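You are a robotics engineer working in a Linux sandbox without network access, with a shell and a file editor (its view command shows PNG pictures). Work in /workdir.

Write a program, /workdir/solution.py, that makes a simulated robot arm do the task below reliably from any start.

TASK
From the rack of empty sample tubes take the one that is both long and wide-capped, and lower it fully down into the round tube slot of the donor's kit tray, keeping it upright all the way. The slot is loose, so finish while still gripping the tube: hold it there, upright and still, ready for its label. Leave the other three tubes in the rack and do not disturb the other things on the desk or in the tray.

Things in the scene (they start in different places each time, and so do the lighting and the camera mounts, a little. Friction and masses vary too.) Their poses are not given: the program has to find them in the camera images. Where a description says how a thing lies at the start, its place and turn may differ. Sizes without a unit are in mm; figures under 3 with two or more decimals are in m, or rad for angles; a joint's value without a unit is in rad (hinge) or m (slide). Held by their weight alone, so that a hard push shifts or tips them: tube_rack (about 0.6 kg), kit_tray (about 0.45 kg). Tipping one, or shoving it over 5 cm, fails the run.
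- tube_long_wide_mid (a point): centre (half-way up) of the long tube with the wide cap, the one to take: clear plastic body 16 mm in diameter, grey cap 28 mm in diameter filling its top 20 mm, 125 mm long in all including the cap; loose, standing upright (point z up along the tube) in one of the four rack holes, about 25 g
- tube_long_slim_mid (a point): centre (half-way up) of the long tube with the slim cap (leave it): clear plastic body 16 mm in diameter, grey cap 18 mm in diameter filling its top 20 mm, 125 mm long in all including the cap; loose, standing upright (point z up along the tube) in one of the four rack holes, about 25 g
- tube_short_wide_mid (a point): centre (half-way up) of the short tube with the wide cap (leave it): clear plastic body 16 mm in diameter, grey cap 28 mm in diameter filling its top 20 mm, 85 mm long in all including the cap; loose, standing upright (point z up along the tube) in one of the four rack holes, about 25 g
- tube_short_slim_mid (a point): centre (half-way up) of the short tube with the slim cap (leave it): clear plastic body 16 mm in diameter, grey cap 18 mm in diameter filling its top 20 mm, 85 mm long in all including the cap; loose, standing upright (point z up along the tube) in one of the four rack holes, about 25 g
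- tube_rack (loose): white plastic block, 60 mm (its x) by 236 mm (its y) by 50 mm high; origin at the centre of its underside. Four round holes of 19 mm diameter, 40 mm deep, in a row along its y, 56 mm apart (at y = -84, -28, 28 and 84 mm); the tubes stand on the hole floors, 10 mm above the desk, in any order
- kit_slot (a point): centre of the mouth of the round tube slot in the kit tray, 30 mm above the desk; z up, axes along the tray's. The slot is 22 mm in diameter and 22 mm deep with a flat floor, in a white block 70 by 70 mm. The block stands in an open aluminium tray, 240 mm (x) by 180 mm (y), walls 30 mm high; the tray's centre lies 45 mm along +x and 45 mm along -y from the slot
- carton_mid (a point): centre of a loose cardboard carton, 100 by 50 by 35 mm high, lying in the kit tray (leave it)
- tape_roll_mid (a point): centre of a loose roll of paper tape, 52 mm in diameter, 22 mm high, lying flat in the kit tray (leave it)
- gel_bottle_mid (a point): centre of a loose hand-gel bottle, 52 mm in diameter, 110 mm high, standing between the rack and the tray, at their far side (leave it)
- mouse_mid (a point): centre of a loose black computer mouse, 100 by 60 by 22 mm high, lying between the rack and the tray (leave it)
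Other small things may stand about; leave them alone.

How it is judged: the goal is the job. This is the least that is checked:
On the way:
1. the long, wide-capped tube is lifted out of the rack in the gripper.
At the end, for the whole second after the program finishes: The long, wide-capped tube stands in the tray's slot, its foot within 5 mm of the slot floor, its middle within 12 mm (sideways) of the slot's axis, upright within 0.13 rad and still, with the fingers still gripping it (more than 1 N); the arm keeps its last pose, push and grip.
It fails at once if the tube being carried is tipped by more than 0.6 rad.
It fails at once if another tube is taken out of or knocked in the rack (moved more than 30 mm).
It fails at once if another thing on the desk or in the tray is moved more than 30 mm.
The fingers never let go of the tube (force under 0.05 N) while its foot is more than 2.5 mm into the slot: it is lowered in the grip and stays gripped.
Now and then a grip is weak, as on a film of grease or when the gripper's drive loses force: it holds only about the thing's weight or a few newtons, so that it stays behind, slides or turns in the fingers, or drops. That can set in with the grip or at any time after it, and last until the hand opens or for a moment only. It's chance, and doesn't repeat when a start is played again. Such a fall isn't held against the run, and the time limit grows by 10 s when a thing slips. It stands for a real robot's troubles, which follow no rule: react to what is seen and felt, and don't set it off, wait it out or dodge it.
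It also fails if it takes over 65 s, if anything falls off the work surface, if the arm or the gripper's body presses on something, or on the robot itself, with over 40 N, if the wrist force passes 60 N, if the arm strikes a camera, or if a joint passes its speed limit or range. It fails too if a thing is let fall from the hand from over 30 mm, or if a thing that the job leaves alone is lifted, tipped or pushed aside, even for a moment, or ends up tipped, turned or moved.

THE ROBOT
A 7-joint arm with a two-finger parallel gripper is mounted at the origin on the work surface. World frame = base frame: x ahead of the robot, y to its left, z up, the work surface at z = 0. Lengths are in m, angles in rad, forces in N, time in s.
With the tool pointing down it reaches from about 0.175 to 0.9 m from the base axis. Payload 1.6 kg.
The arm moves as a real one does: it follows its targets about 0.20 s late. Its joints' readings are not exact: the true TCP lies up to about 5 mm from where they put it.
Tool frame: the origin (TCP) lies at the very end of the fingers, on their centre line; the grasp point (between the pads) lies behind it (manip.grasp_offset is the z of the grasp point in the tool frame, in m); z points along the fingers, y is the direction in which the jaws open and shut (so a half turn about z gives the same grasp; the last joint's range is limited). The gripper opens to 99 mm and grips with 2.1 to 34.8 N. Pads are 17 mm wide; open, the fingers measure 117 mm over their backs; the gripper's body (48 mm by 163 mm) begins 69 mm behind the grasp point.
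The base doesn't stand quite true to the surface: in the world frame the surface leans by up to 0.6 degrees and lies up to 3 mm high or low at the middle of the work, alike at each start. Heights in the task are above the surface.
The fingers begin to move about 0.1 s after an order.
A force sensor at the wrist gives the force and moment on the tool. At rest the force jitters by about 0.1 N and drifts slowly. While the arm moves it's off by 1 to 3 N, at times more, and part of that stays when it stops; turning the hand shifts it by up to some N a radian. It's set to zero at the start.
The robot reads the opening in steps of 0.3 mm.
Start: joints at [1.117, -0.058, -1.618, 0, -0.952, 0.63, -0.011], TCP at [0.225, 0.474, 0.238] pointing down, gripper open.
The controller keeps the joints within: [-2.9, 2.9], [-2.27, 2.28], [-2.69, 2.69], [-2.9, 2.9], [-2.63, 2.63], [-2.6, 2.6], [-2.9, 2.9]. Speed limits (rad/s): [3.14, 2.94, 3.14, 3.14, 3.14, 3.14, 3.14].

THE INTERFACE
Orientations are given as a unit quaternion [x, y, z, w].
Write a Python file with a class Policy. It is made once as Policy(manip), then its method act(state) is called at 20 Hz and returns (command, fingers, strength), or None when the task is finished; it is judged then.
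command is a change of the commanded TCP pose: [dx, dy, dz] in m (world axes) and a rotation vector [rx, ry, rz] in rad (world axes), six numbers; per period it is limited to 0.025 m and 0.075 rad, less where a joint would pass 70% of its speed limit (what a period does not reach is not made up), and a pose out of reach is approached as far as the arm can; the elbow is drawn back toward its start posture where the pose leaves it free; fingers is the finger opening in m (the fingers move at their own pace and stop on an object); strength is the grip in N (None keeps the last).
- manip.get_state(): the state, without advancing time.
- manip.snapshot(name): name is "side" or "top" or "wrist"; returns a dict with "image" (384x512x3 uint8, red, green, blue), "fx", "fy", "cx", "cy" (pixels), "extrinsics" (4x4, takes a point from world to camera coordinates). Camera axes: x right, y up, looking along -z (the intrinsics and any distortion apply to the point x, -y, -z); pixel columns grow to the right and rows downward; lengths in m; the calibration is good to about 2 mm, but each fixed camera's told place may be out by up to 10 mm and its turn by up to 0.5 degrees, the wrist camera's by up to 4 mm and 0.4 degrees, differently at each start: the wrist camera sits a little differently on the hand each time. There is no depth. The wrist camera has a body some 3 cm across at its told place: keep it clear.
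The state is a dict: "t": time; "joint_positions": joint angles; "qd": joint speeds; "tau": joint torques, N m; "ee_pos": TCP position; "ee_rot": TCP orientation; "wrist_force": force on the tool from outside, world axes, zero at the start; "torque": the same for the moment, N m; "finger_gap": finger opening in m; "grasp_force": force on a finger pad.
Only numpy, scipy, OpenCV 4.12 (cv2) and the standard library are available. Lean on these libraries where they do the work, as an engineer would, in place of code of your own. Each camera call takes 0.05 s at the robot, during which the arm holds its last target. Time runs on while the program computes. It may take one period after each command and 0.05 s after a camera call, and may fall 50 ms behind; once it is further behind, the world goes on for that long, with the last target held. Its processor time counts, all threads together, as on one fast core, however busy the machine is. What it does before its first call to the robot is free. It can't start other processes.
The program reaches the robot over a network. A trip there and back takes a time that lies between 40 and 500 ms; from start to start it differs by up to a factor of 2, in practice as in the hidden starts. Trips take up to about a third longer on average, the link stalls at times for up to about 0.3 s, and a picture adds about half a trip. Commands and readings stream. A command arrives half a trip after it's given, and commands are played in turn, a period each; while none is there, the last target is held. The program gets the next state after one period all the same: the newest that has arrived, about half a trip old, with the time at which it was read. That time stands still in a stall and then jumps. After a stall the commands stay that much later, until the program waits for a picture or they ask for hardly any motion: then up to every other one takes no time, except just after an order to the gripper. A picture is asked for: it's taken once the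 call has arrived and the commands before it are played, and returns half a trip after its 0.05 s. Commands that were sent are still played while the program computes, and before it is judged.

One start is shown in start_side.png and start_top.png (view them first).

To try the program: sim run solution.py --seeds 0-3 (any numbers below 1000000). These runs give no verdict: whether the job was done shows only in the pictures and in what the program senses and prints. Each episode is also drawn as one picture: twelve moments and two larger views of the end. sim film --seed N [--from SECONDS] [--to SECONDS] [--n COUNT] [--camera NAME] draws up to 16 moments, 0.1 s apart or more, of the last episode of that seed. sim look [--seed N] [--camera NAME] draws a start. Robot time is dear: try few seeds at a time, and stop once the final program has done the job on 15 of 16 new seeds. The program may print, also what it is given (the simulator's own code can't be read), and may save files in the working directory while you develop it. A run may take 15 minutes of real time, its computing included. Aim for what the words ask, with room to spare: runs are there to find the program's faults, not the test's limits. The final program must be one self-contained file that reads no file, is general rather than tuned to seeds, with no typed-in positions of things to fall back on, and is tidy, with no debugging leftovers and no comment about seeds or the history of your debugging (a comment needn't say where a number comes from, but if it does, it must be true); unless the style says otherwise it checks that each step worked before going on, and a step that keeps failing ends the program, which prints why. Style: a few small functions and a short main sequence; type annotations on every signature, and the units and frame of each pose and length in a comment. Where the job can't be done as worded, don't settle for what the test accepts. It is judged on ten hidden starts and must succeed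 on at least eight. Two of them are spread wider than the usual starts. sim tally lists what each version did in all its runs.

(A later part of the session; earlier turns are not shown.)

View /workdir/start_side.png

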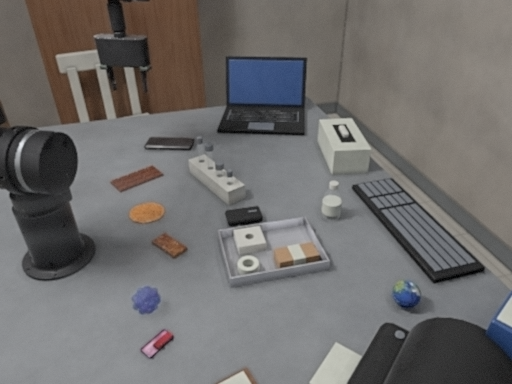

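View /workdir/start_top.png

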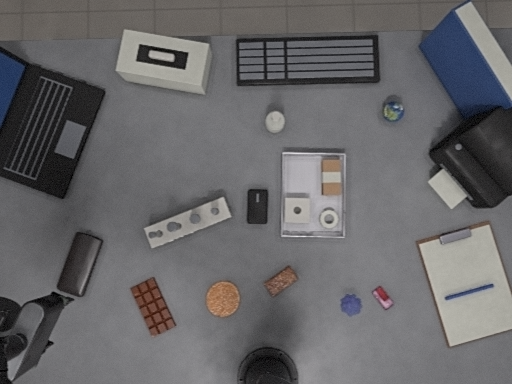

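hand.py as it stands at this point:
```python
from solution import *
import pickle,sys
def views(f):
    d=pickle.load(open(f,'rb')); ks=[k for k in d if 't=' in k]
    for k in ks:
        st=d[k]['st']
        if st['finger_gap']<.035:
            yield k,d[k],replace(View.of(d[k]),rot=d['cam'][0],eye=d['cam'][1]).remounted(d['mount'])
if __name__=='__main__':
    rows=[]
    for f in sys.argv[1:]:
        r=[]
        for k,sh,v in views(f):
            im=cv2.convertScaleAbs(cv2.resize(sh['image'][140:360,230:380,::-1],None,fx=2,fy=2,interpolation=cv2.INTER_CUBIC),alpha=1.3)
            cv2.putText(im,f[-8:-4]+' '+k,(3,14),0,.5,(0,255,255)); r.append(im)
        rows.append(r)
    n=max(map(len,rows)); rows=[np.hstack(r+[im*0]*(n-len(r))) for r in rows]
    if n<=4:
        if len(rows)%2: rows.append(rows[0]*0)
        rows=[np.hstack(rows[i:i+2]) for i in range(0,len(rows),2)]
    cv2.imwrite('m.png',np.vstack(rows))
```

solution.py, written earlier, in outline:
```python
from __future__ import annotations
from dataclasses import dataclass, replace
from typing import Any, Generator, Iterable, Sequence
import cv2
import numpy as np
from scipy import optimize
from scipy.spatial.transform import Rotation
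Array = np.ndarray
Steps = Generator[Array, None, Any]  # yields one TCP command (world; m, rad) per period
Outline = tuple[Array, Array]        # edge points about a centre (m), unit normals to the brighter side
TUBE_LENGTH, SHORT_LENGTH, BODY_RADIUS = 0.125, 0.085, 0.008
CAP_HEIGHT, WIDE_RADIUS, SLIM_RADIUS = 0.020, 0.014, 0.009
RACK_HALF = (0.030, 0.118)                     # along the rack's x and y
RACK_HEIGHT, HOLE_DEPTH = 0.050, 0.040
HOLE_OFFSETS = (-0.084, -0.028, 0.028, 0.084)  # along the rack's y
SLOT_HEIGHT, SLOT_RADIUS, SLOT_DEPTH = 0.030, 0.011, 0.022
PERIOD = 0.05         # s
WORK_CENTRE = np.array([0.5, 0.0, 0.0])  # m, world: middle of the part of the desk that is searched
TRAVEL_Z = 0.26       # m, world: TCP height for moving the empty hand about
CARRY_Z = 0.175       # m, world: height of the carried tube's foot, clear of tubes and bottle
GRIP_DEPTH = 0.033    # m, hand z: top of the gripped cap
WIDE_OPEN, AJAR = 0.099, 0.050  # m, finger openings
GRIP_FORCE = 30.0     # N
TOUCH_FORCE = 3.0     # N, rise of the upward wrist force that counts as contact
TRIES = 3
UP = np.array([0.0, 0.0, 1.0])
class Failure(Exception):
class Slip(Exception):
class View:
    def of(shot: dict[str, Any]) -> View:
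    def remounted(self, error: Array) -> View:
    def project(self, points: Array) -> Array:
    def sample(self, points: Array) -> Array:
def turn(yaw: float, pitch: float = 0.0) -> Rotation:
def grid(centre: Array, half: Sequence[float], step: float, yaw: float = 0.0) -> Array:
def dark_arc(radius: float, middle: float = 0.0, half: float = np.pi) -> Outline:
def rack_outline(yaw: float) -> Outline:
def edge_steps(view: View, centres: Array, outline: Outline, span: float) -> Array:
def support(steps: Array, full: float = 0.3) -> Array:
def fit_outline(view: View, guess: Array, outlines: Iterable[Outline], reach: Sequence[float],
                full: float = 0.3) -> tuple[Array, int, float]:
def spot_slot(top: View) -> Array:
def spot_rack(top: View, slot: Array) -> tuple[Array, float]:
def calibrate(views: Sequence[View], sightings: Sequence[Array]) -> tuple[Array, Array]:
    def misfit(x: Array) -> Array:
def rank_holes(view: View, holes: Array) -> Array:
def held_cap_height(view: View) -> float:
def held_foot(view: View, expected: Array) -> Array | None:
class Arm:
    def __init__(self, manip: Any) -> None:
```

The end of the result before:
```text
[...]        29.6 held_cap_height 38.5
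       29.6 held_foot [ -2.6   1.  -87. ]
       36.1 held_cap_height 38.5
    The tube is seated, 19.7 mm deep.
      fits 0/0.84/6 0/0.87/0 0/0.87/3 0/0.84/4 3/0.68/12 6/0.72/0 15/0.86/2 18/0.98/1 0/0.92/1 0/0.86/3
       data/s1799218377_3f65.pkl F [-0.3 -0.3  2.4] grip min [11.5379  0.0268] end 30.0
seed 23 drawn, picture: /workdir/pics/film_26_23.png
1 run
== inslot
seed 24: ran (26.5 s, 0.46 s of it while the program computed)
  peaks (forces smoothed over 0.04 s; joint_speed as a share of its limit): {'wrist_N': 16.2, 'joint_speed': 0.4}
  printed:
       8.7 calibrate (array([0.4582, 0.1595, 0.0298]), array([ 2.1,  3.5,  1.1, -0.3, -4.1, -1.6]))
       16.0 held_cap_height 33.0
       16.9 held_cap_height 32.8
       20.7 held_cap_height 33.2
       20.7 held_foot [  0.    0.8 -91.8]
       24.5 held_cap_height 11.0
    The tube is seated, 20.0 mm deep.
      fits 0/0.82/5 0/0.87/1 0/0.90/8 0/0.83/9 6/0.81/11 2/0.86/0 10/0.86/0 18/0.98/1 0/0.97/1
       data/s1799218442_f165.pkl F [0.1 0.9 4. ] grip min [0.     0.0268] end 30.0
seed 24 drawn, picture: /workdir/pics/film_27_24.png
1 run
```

```bash
cd /workdir; python - <<'E'
import pickle,glob,numpy as np
for n in('3b05','3f65'):
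    L=pickle.load(open(glob.glob(f'data/s*{n}.pkl')[0],'rb'))['log']
    idx=[i for i,(s,p,h) in enumerate(L) if h and s['grasp_force']<28]
    print(n,idx)
    for s,p,h in L[idx[0]-10:idx[0]+22]: print(round(s['t'],2),round(p[2]*1e3,1),round(s['ee_pos'][2]*1e3,1),s['wrist_force'].round(1),round(s['grasp_force'],1),round(s['finger_gap']*1e3,1))
E
python hand.py data/s*3b05.pkl data/s*3f65.pkl data/s*f165.pkl data/s*8864.pkl
```

View /workdir/m.png

```text
3b05 [308, 309, 310, 311, 312, 313, 314, 315, 316, 317, 318, 319, 320, 321, 322, 323, 324, 325, 326, 327, 328, 329, 330, 331, 332, 333, 334, 335, 336, 337, 338, 339, 340, 341, 342, 343, 344, 345, 346, 347, 348, 349, 350, 351, 352, 353, 354, 355, 356, 357, 358, 359, 360, 361, 362, 363, 364, 365, 366, 367, 368, 369, 370, 371, 372, 373, 374, 375, 376, 377, 378, 379, 380, 381, 382, 383, 384, 385, 386, 387, 388, 389, 390, 391, 392, 393, 394, 395, 396, 397, 398, 399, 400, 401, 402, 403, 404, 405, 406, 407, 408, 409, 410, 411, 412, 413, 414, 415, 416, 417, 418, 419, 420, 421, 422, 423, 424, 425, 426, 427, 428, 429, 430, 431, 432, 433, 434, 435, 436, 437, 438, 439, 440, 441, 442, 443, 444, 445, 446, 447, 448, 449, 450, 451, 452, 453, 454, 455, 456, 457, 458, 459, 460, 461, 462, 463, 464, 465, 466, 467, 468, 469, 470, 471, 472, 473, 474, 475, 476, 477, 478, 479, 480, 481, 482, 483, 484, 485, 486, 487, 488, 489, 490, 491, 492, 493, 494, 495, 496, 497, 498, 499, 500, 501, 502, 503, 504, 505, 506, 507, 508, 509, 510, 511, 512, 513, 514, 515, 516, 517, 518, 519, 520, 521, 522, 523, 524, 525, 526, 527, 528, 529, 530, 531, 532, 533, 534, 535, 536, 537, 538]
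17.85 102.0 102.7 [-0.4  0.1  0.3] 0.0 49.8
17.89 102.0 102.6 [-0.4 -0.   0.7] 0.0 49.8
17.95 102.0 102.6 [-0.6  0.1  0.7] 0.0 49.8
17.98 102.0 102.5 [-0.4  0.1  0.2] 0.0 49.8
18.04 102.0 102.5 [-0.5  0.2  0.3] 0.0 49.8
18.09 102.0 102.4 [-0.4  0.   0.4] 0.0 49.8
18.13 102.0 102.3 [-0.5  0.4  0.2] 0.0 48.1
18.19 102.0 102.2 [-0.3  0.2  0.3] 0.0 37.3
18.23 102.0 102.2 [-0.3  0.1  0.8] 14.7 27.5
18.3 102.0 102.2 [-0.1  0.5  1.2] 30.0 26.8
18.7 102.9 102.1 [0.  0.1 0.8] 7.8 27.5
18.74 105.4 102.0 [ 0.  -0.   1.2] 7.8 27.5
18.8 109.0 102.1 [-0.2  0.3  0.8] 7.8 27.5
18.85 113.0 102.1 [-0.   0.3  0.7] 7.8 27.5
18.9 116.6 102.1 [0.1 0.2 1.1] 7.8 27.5
18.94 119.1 102.1 [0.  0.2 1. ] 7.8 27.5
18.99 120.0 102.1 [0.2 0.2 0.1] 7.8 27.5
19.05 120.0 102.9 [-0.9 -0.4 -0.6] 7.8 27.5
19.1 120.0 104.7 [ 0.2 -0.9 -0.6] 7.8 27.5
19.15 120.0 107.6 [-0.2 -0.5 -0.2] 7.8 27.5
19.18 120.0 109.8 [-0.   0.2  0.1] 7.8 27.5
19.23 120.0 113.3 [-0.2  0.2 -0.3] 7.8 27.5
19.3 120.0 117.0 [-0.5  0.2  0.3] 7.8 27.5
19.67 120.9 119.9 [-0.3  0.3 -0.3] 7.8 27.5
19.72 123.6 119.9 [-0.  -0.  -0.6] 7.8 27.5
19.77 128.0 120.0 [-0.5  0.4 -0.6] 7.8 27.5
19.82 134.0 120.0 [-0.2  0.1 -0.6] 7.8 27.5
19.88 141.5 120.0 [-0.1  0.2 -0.4] 7.8 27.5
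19.92 150.3 120.0 [-0.2  0.3 -0.5] 7.8 27.5
19.95 160.1 120.2 [-0.3  0.2 -0.7] 7.8 27.5
20.02 170.8 121.3 [-0.9 -0.2 -1. ] 7.8 27.5
20.07 182.0 123.5 [-0.2  0.4 -2.1] 7.8 27.5
3f65 [294, 295, 296, 297, 298, 299, 300, 301, 302, 303, 304, 305, 306, 307, 308, 309, 310, 311, 312, 313, 314, 315, 316, 317, 318, 319, 320, 321, 322, 323, 324, 325, 326, 327, 328, 329, 330, 331, 332, 333, 334, 335, 336, 337, 338, 339, 340, 341, 342, 343, 344, 345, 346, 347, 348, 349, 350, 351, 352, 353, 354, 355, 356, 357, 358, 359, 360, 361, 362, 363, 364, 365, 366, 367, 368, 369, 370, 371, 372, 373, 374, 375, 376, 377, 378, 379, 380, 381, 382, 383, 384, 385, 386, 387, 388, 389, 390, 391, 392, 393, 394, 395, 396, 397, 398, 399, 400, 401, 402, 403, 404, 405, 406, 407, 408, 409, 410, 411, 412, 413, 414, 415, 416, 417, 418, 419, 420, 421, 422, 423, 424, 425, 426, 427, 428, 429, 430, 431, 432, 433, 434, 435, 436, 437, 438, 439, 440, 441, 442, 443, 444, 445, 446, 447, 448, 449, 450, 451, 452, 453, 454, 455]
16.85 108.2 108.9 [-0.2 -0.2  0.1] 0.0 49.8
16.91 108.2 108.9 [-0.3 -0.4  0. ] 0.0 49.8
16.95 108.2 108.8 [-0.7 -0.4  0.1] 0.0 49.8
17.01 108.2 108.8 [-0.5 -0.4 -0. ] 0.0 49.8
17.05 108.2 108.7 [-0.3 -0.5  0.3] 0.0 49.8
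17.08 108.2 108.7 [-0.4 -0.4 -0.3] 0.0 49.8
17.16 108.2 108.5 [-0.7 -0.3  0. ] 0.0 48.1
17.21 108.2 108.5 [-0.5 -0.5  0.2] 0.0 39.0
17.26 108.2 108.4 [-0.4 -0.3  0. ] 17.2 27.5
17.3 108.2 108.4 [-0.6 -0.3  0.9] 30.0 27.1
17.66 109.1 108.3 [-0.3 -0.4  1.3] 11.5 27.5
17.71 111.6 108.3 [-0.4 -0.5  1.1] 11.5 27.5
17.76 115.2 108.3 [-0.5 -0.3  1. ] 11.5 27.5
17.82 119.2 108.3 [-0.6 -0.2  1.4] 11.5 27.5
17.86 122.8 108.2 [-0.5 -0.3  1. ] 11.5 27.5
17.92 125.3 108.2 [-0.3 -0.4  0.8] 11.5 27.5
17.96 126.2 108.3 [-0.3 -0.6 -0.8] 11.5 27.5
18.01 126.2 109.1 [ 0.2 -0.2 -0.7] 11.5 27.5
18.06 126.2 111.0 [-0.7 -0.3 -0.7] 11.5 27.5
18.12 126.2 114.3 [-0.8  0.4 -1.1] 11.5 27.5
18.15 126.2 116.6 [-0.2  0.2 -0.7] 11.5 27.5
18.21 126.2 120.5 [ 0.3 -0.9 -0.1] 11.5 27.5
18.26 126.2 123.3 [-0.6 -0.8 -0.8] 11.5 27.5
18.62 127.1 126.0 [-0.5 -0.7 -0.7] 11.5 27.5
18.68 130.0 126.1 [-0.7 -0.6 -0.9] 11.5 27.5
18.72 134.7 126.1 [-0.6 -0.4 -0.7] 11.5 27.5
18.77 141.0 126.2 [-0.6 -0.5 -0.5] 11.5 27.5
18.82 148.9 126.2 [-0.5 -0.6 -0.7] 11.5 27.5
18.88 158.1 126.3 [-0.2 -0.4 -0.8] 11.5 27.5
18.91 168.3 126.6 [-0.1 -0.6 -0.9] 11.5 27.5
18.98 179.3 128.3 [-0.7 -0.4 -0.7] 11.5 27.5
19.02 190.8 131.3 [-0.8 -0.6 -1.1] 11.5 27.5
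```

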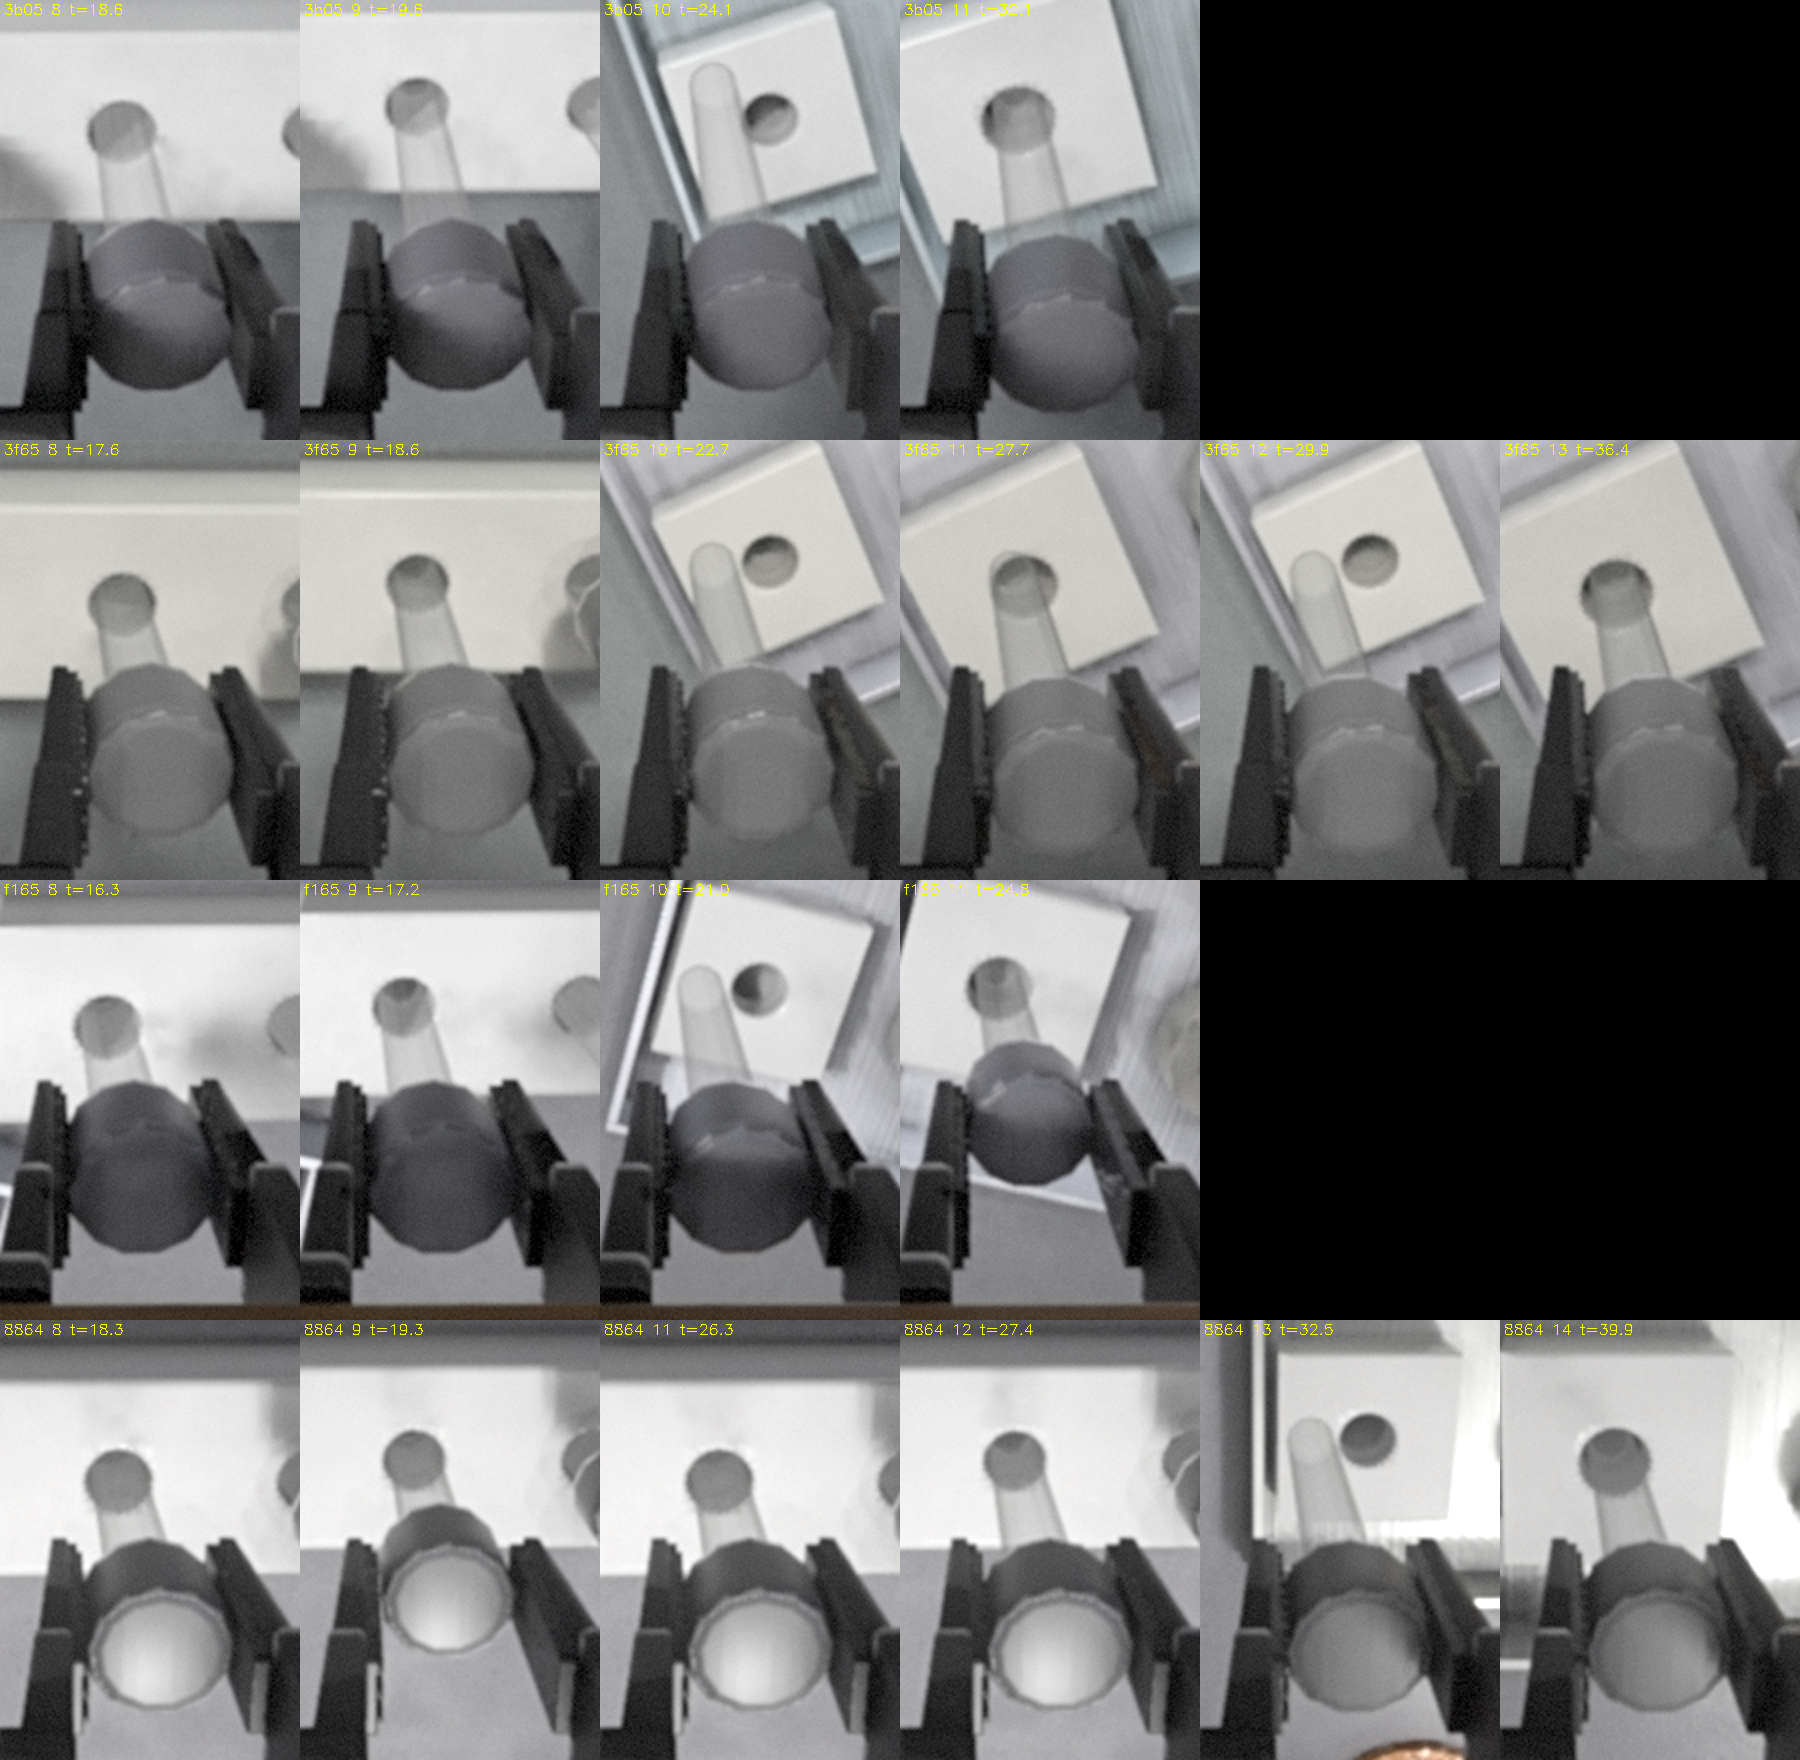

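```bash
cd /workdir; python - <<'E'
from hand import *
import glob
for f in sorted(glob.glob('old/s*')+glob.glob('data/s*')):
    o=[]
    for _,_,v in views(f):
        h=held_cap_height(v); H=np.arange(0,.043,.00025); b=np.arctan2(v.eye[1],v.eye[0]); tops=H[:,None]*UP
        n=support(edge_steps(v,tops-.02*UP,dark_arc(.0136,b,.7),.0006),.8)*(1+support(np.abs(edge_steps(v,tops-.0035*UP,dark_arc(.0136,b+np.pi,.7),.0012))))
        o.append(f'{n.max():.2f}/{n[abs(H-h)>.004].max():.2f}')
    print(f[-8:-4],*o)
E
for s in $(seq 100 139); do f=$(sim look --seed $s --camera top | sed 's/picture: //'); cp $f looks/u$s.png; done
python - <<'E'
from solution import *
import pickle,glob
shot=pickle.load(open(sorted(glob.glob('data/p*'))[0],'rb'))['top']; out=[]
for n in range(100,140):
    im=cv2.imread(f'looks/u{n}.png'); shot['image']=im[...,::-1].copy(); v=View.of(shot)
    try:
        s=spot_slot(v); p,yaw=spot_rack(v,s)
        for q in v.project(p+rack_outline(yaw)[0]): cv2.circle(im,q.round().astype(int),0,(0,0,255))
        cv2.circle(im,v.project(s).round().astype(int),7,(0,255,0))
    except Failure as e: print(n,e)
    out.append(im[70:270,85:445])
cv2.imwrite('m.png',np.vstack([np.hstack(out[i:i+5]) for i in range(0,40,5)]))
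E
```

View /workdir/m.png

```text
49ee 1.66/0.31 1.63/0.34 1.58/0.36 1.57/0.36
f5bb 1.59/0.20 1.57/0.20 1.13/0.24 1.17/0.22
ce2b 1.51/0.23 1.48/0.24 1.42/0.34 1.52/0.26
39a4 1.59/0.21 1.57/0.22 1.57/0.34 1.54/0.22
d1a8 1.29/0.17 1.22/0.24 1.23/0.36 1.34/0.17
fc94 1.29/0.17 1.20/0.19 1.20/0.47 1.33/0.19
280b 1.65/0.21 1.62/0.24 1.47/0.35 1.56/0.26
2c6c 1.46/0.18 1.43/0.20 1.31/0.37 1.42/0.15
0272 1.55/0.26 1.55/0.35 1.21/0.24 1.35/0.29
c1ff 1.48/0.21 1.43/0.24 1.31/0.22 1.43/0.21
8864 1.37/0.40 1.27/0.45 1.37/0.35 1.32/0.39 1.54/0.31 1.57/0.21
bfed 1.15/0.26 1.12/0.24 0.87/0.50 1.17/0.17
3b05 1.16/0.30 1.04/0.54 0.94/0.42 1.10/0.45
3f65 0.94/0.15 0.85/0.17 0.73/0.19 0.82/0.21 0.69/0.21 0.86/0.18
f165 1.68/0.25 1.63/0.23 1.46/0.25 1.29/0.34
2141 1.65/0.23 1.68/0.21 1.51/0.25 1.51/0.21
7898 1.43/0.24 1.27/0.32 1.46/0.41 1.55/0.39
cd14 1.22/0.20 1.10/0.20 0.74/0.23 0.90/0.21
9926 1.51/0.29 1.47/0.35 1.52/0.25 1.47/0.35
2735 1.42/0.19 1.37/0.19 1.09/0.51 1.35/0.23
7375 1.33/0.22 1.33/0.22 1.41/0.22 1.24/0.31
```

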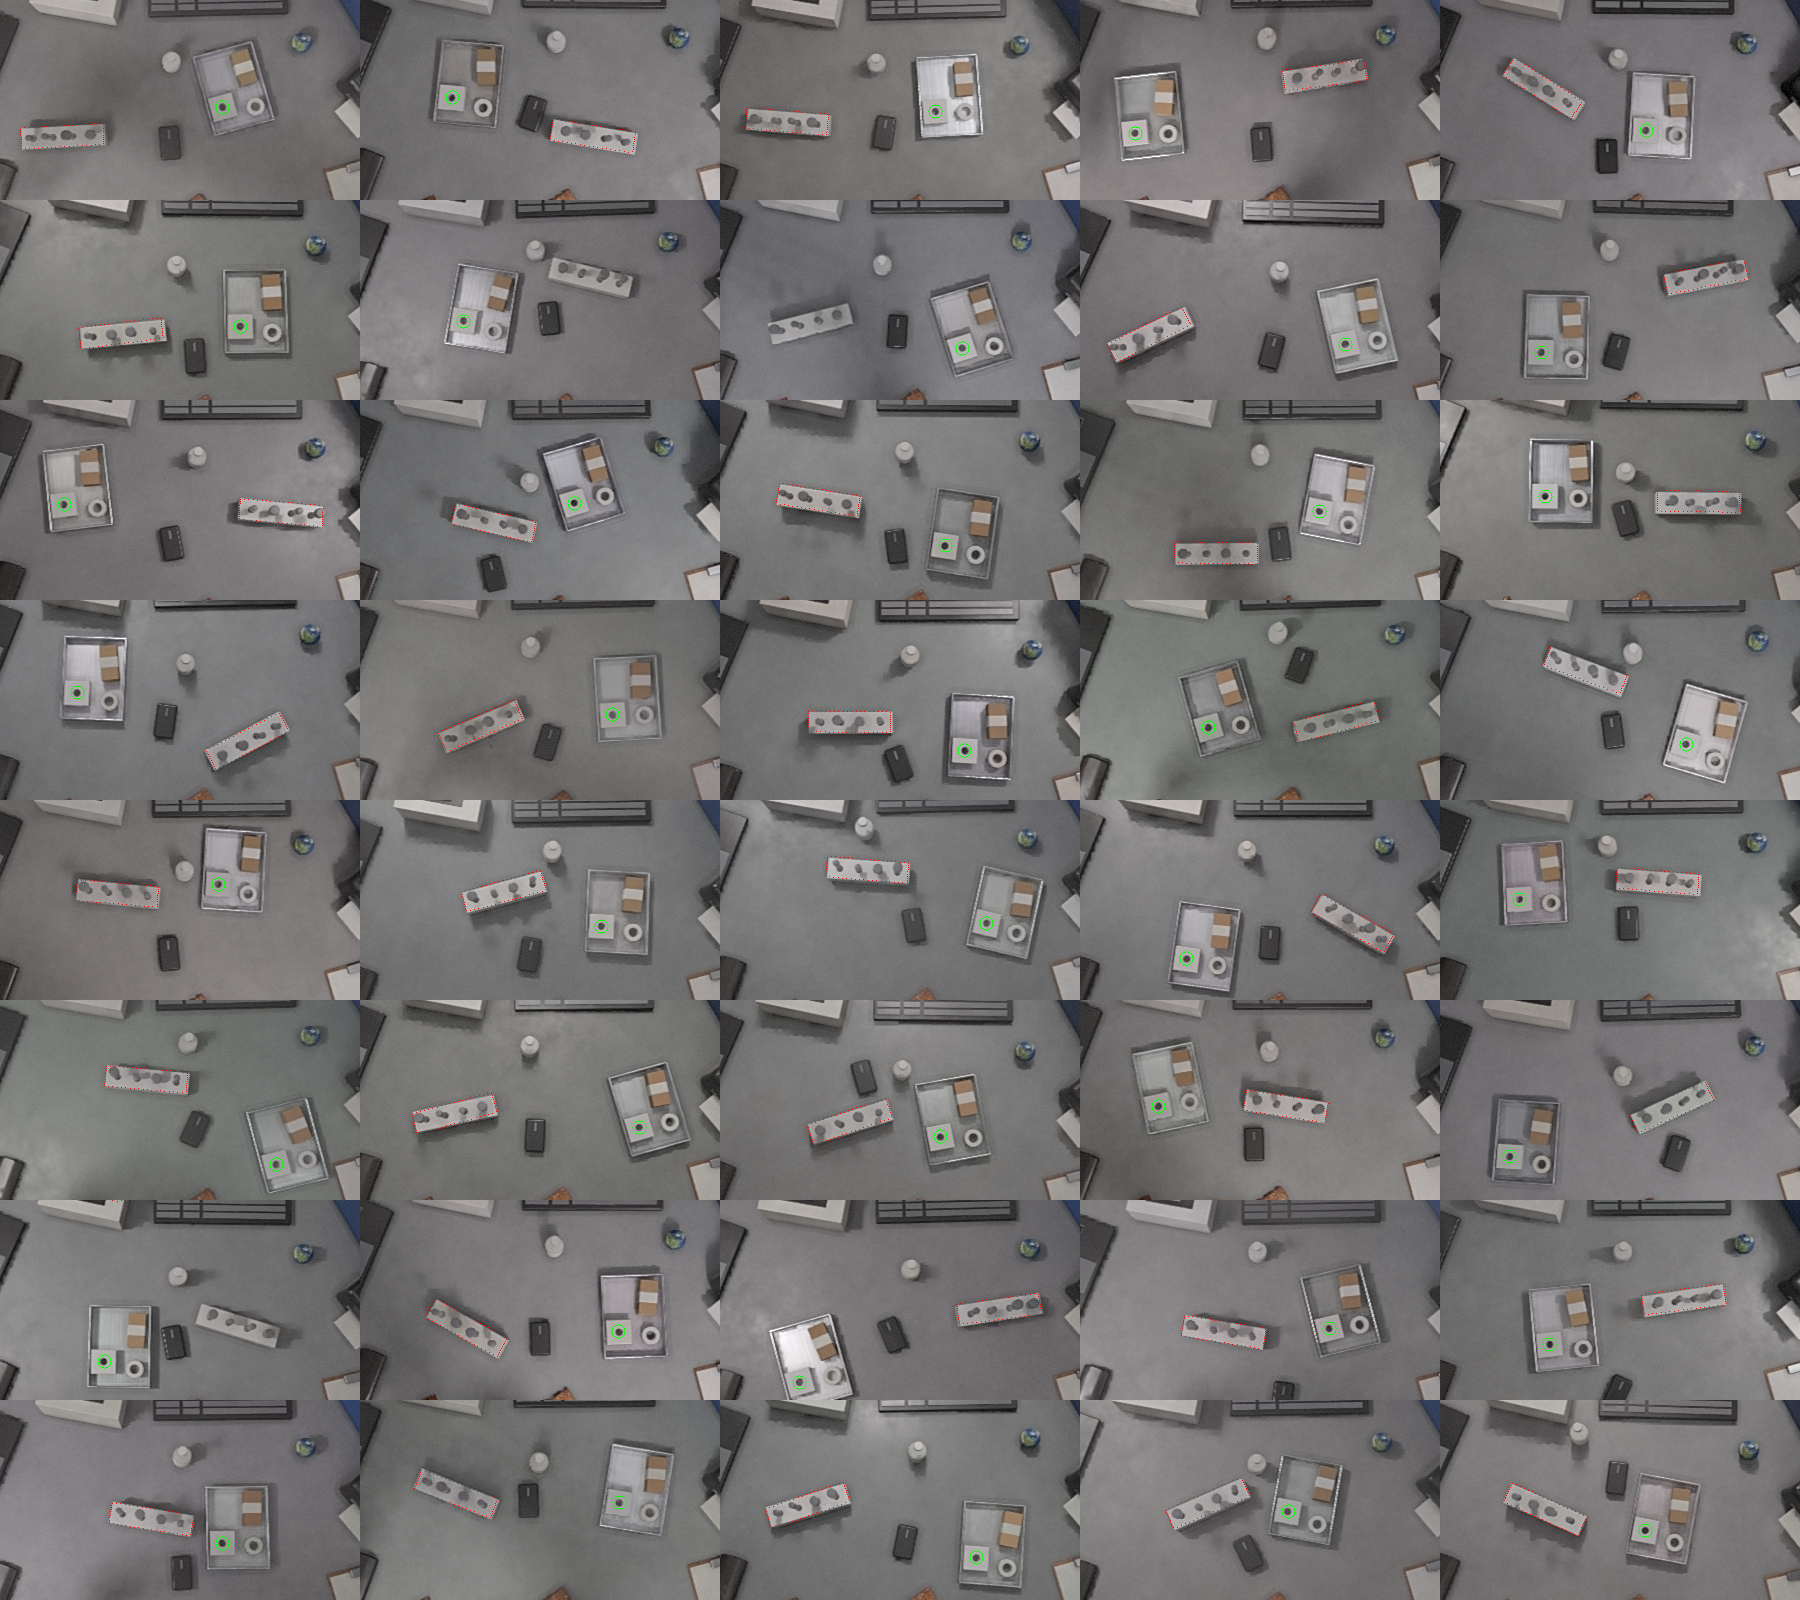

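```bash
cd /workdir; python - <<'E'
from solution import *
import pickle,glob
shot=pickle.load(open(sorted(glob.glob('data/p*'))[0],'rb'))['top']; out=[]
for n in (106,107,130):
    im=cv2.imread(f'looks/u{n}.png'); shot['image']=im[...,::-1].copy(); v=View.of(shot)
    s=spot_slot(v); p,yaw=spot_rack(v,s); print(p,yaw)
    for q in v.project(p+rack_outline(yaw)[0]): cv2.circle(im,q.round().astype(int),0,(0,0,255))
    out.append(im)
cv2.imwrite('m.png',np.hstack(out))
E
```

View /workdir/m.png

```text
[0.93998493 0.28391066 0.05      ] -0.17453292519943295
[0.96063226 0.29327447 0.05      ] -0.24434609527920614
[0.93250673 0.27967469 0.05      ] -0.24434609527920614
```

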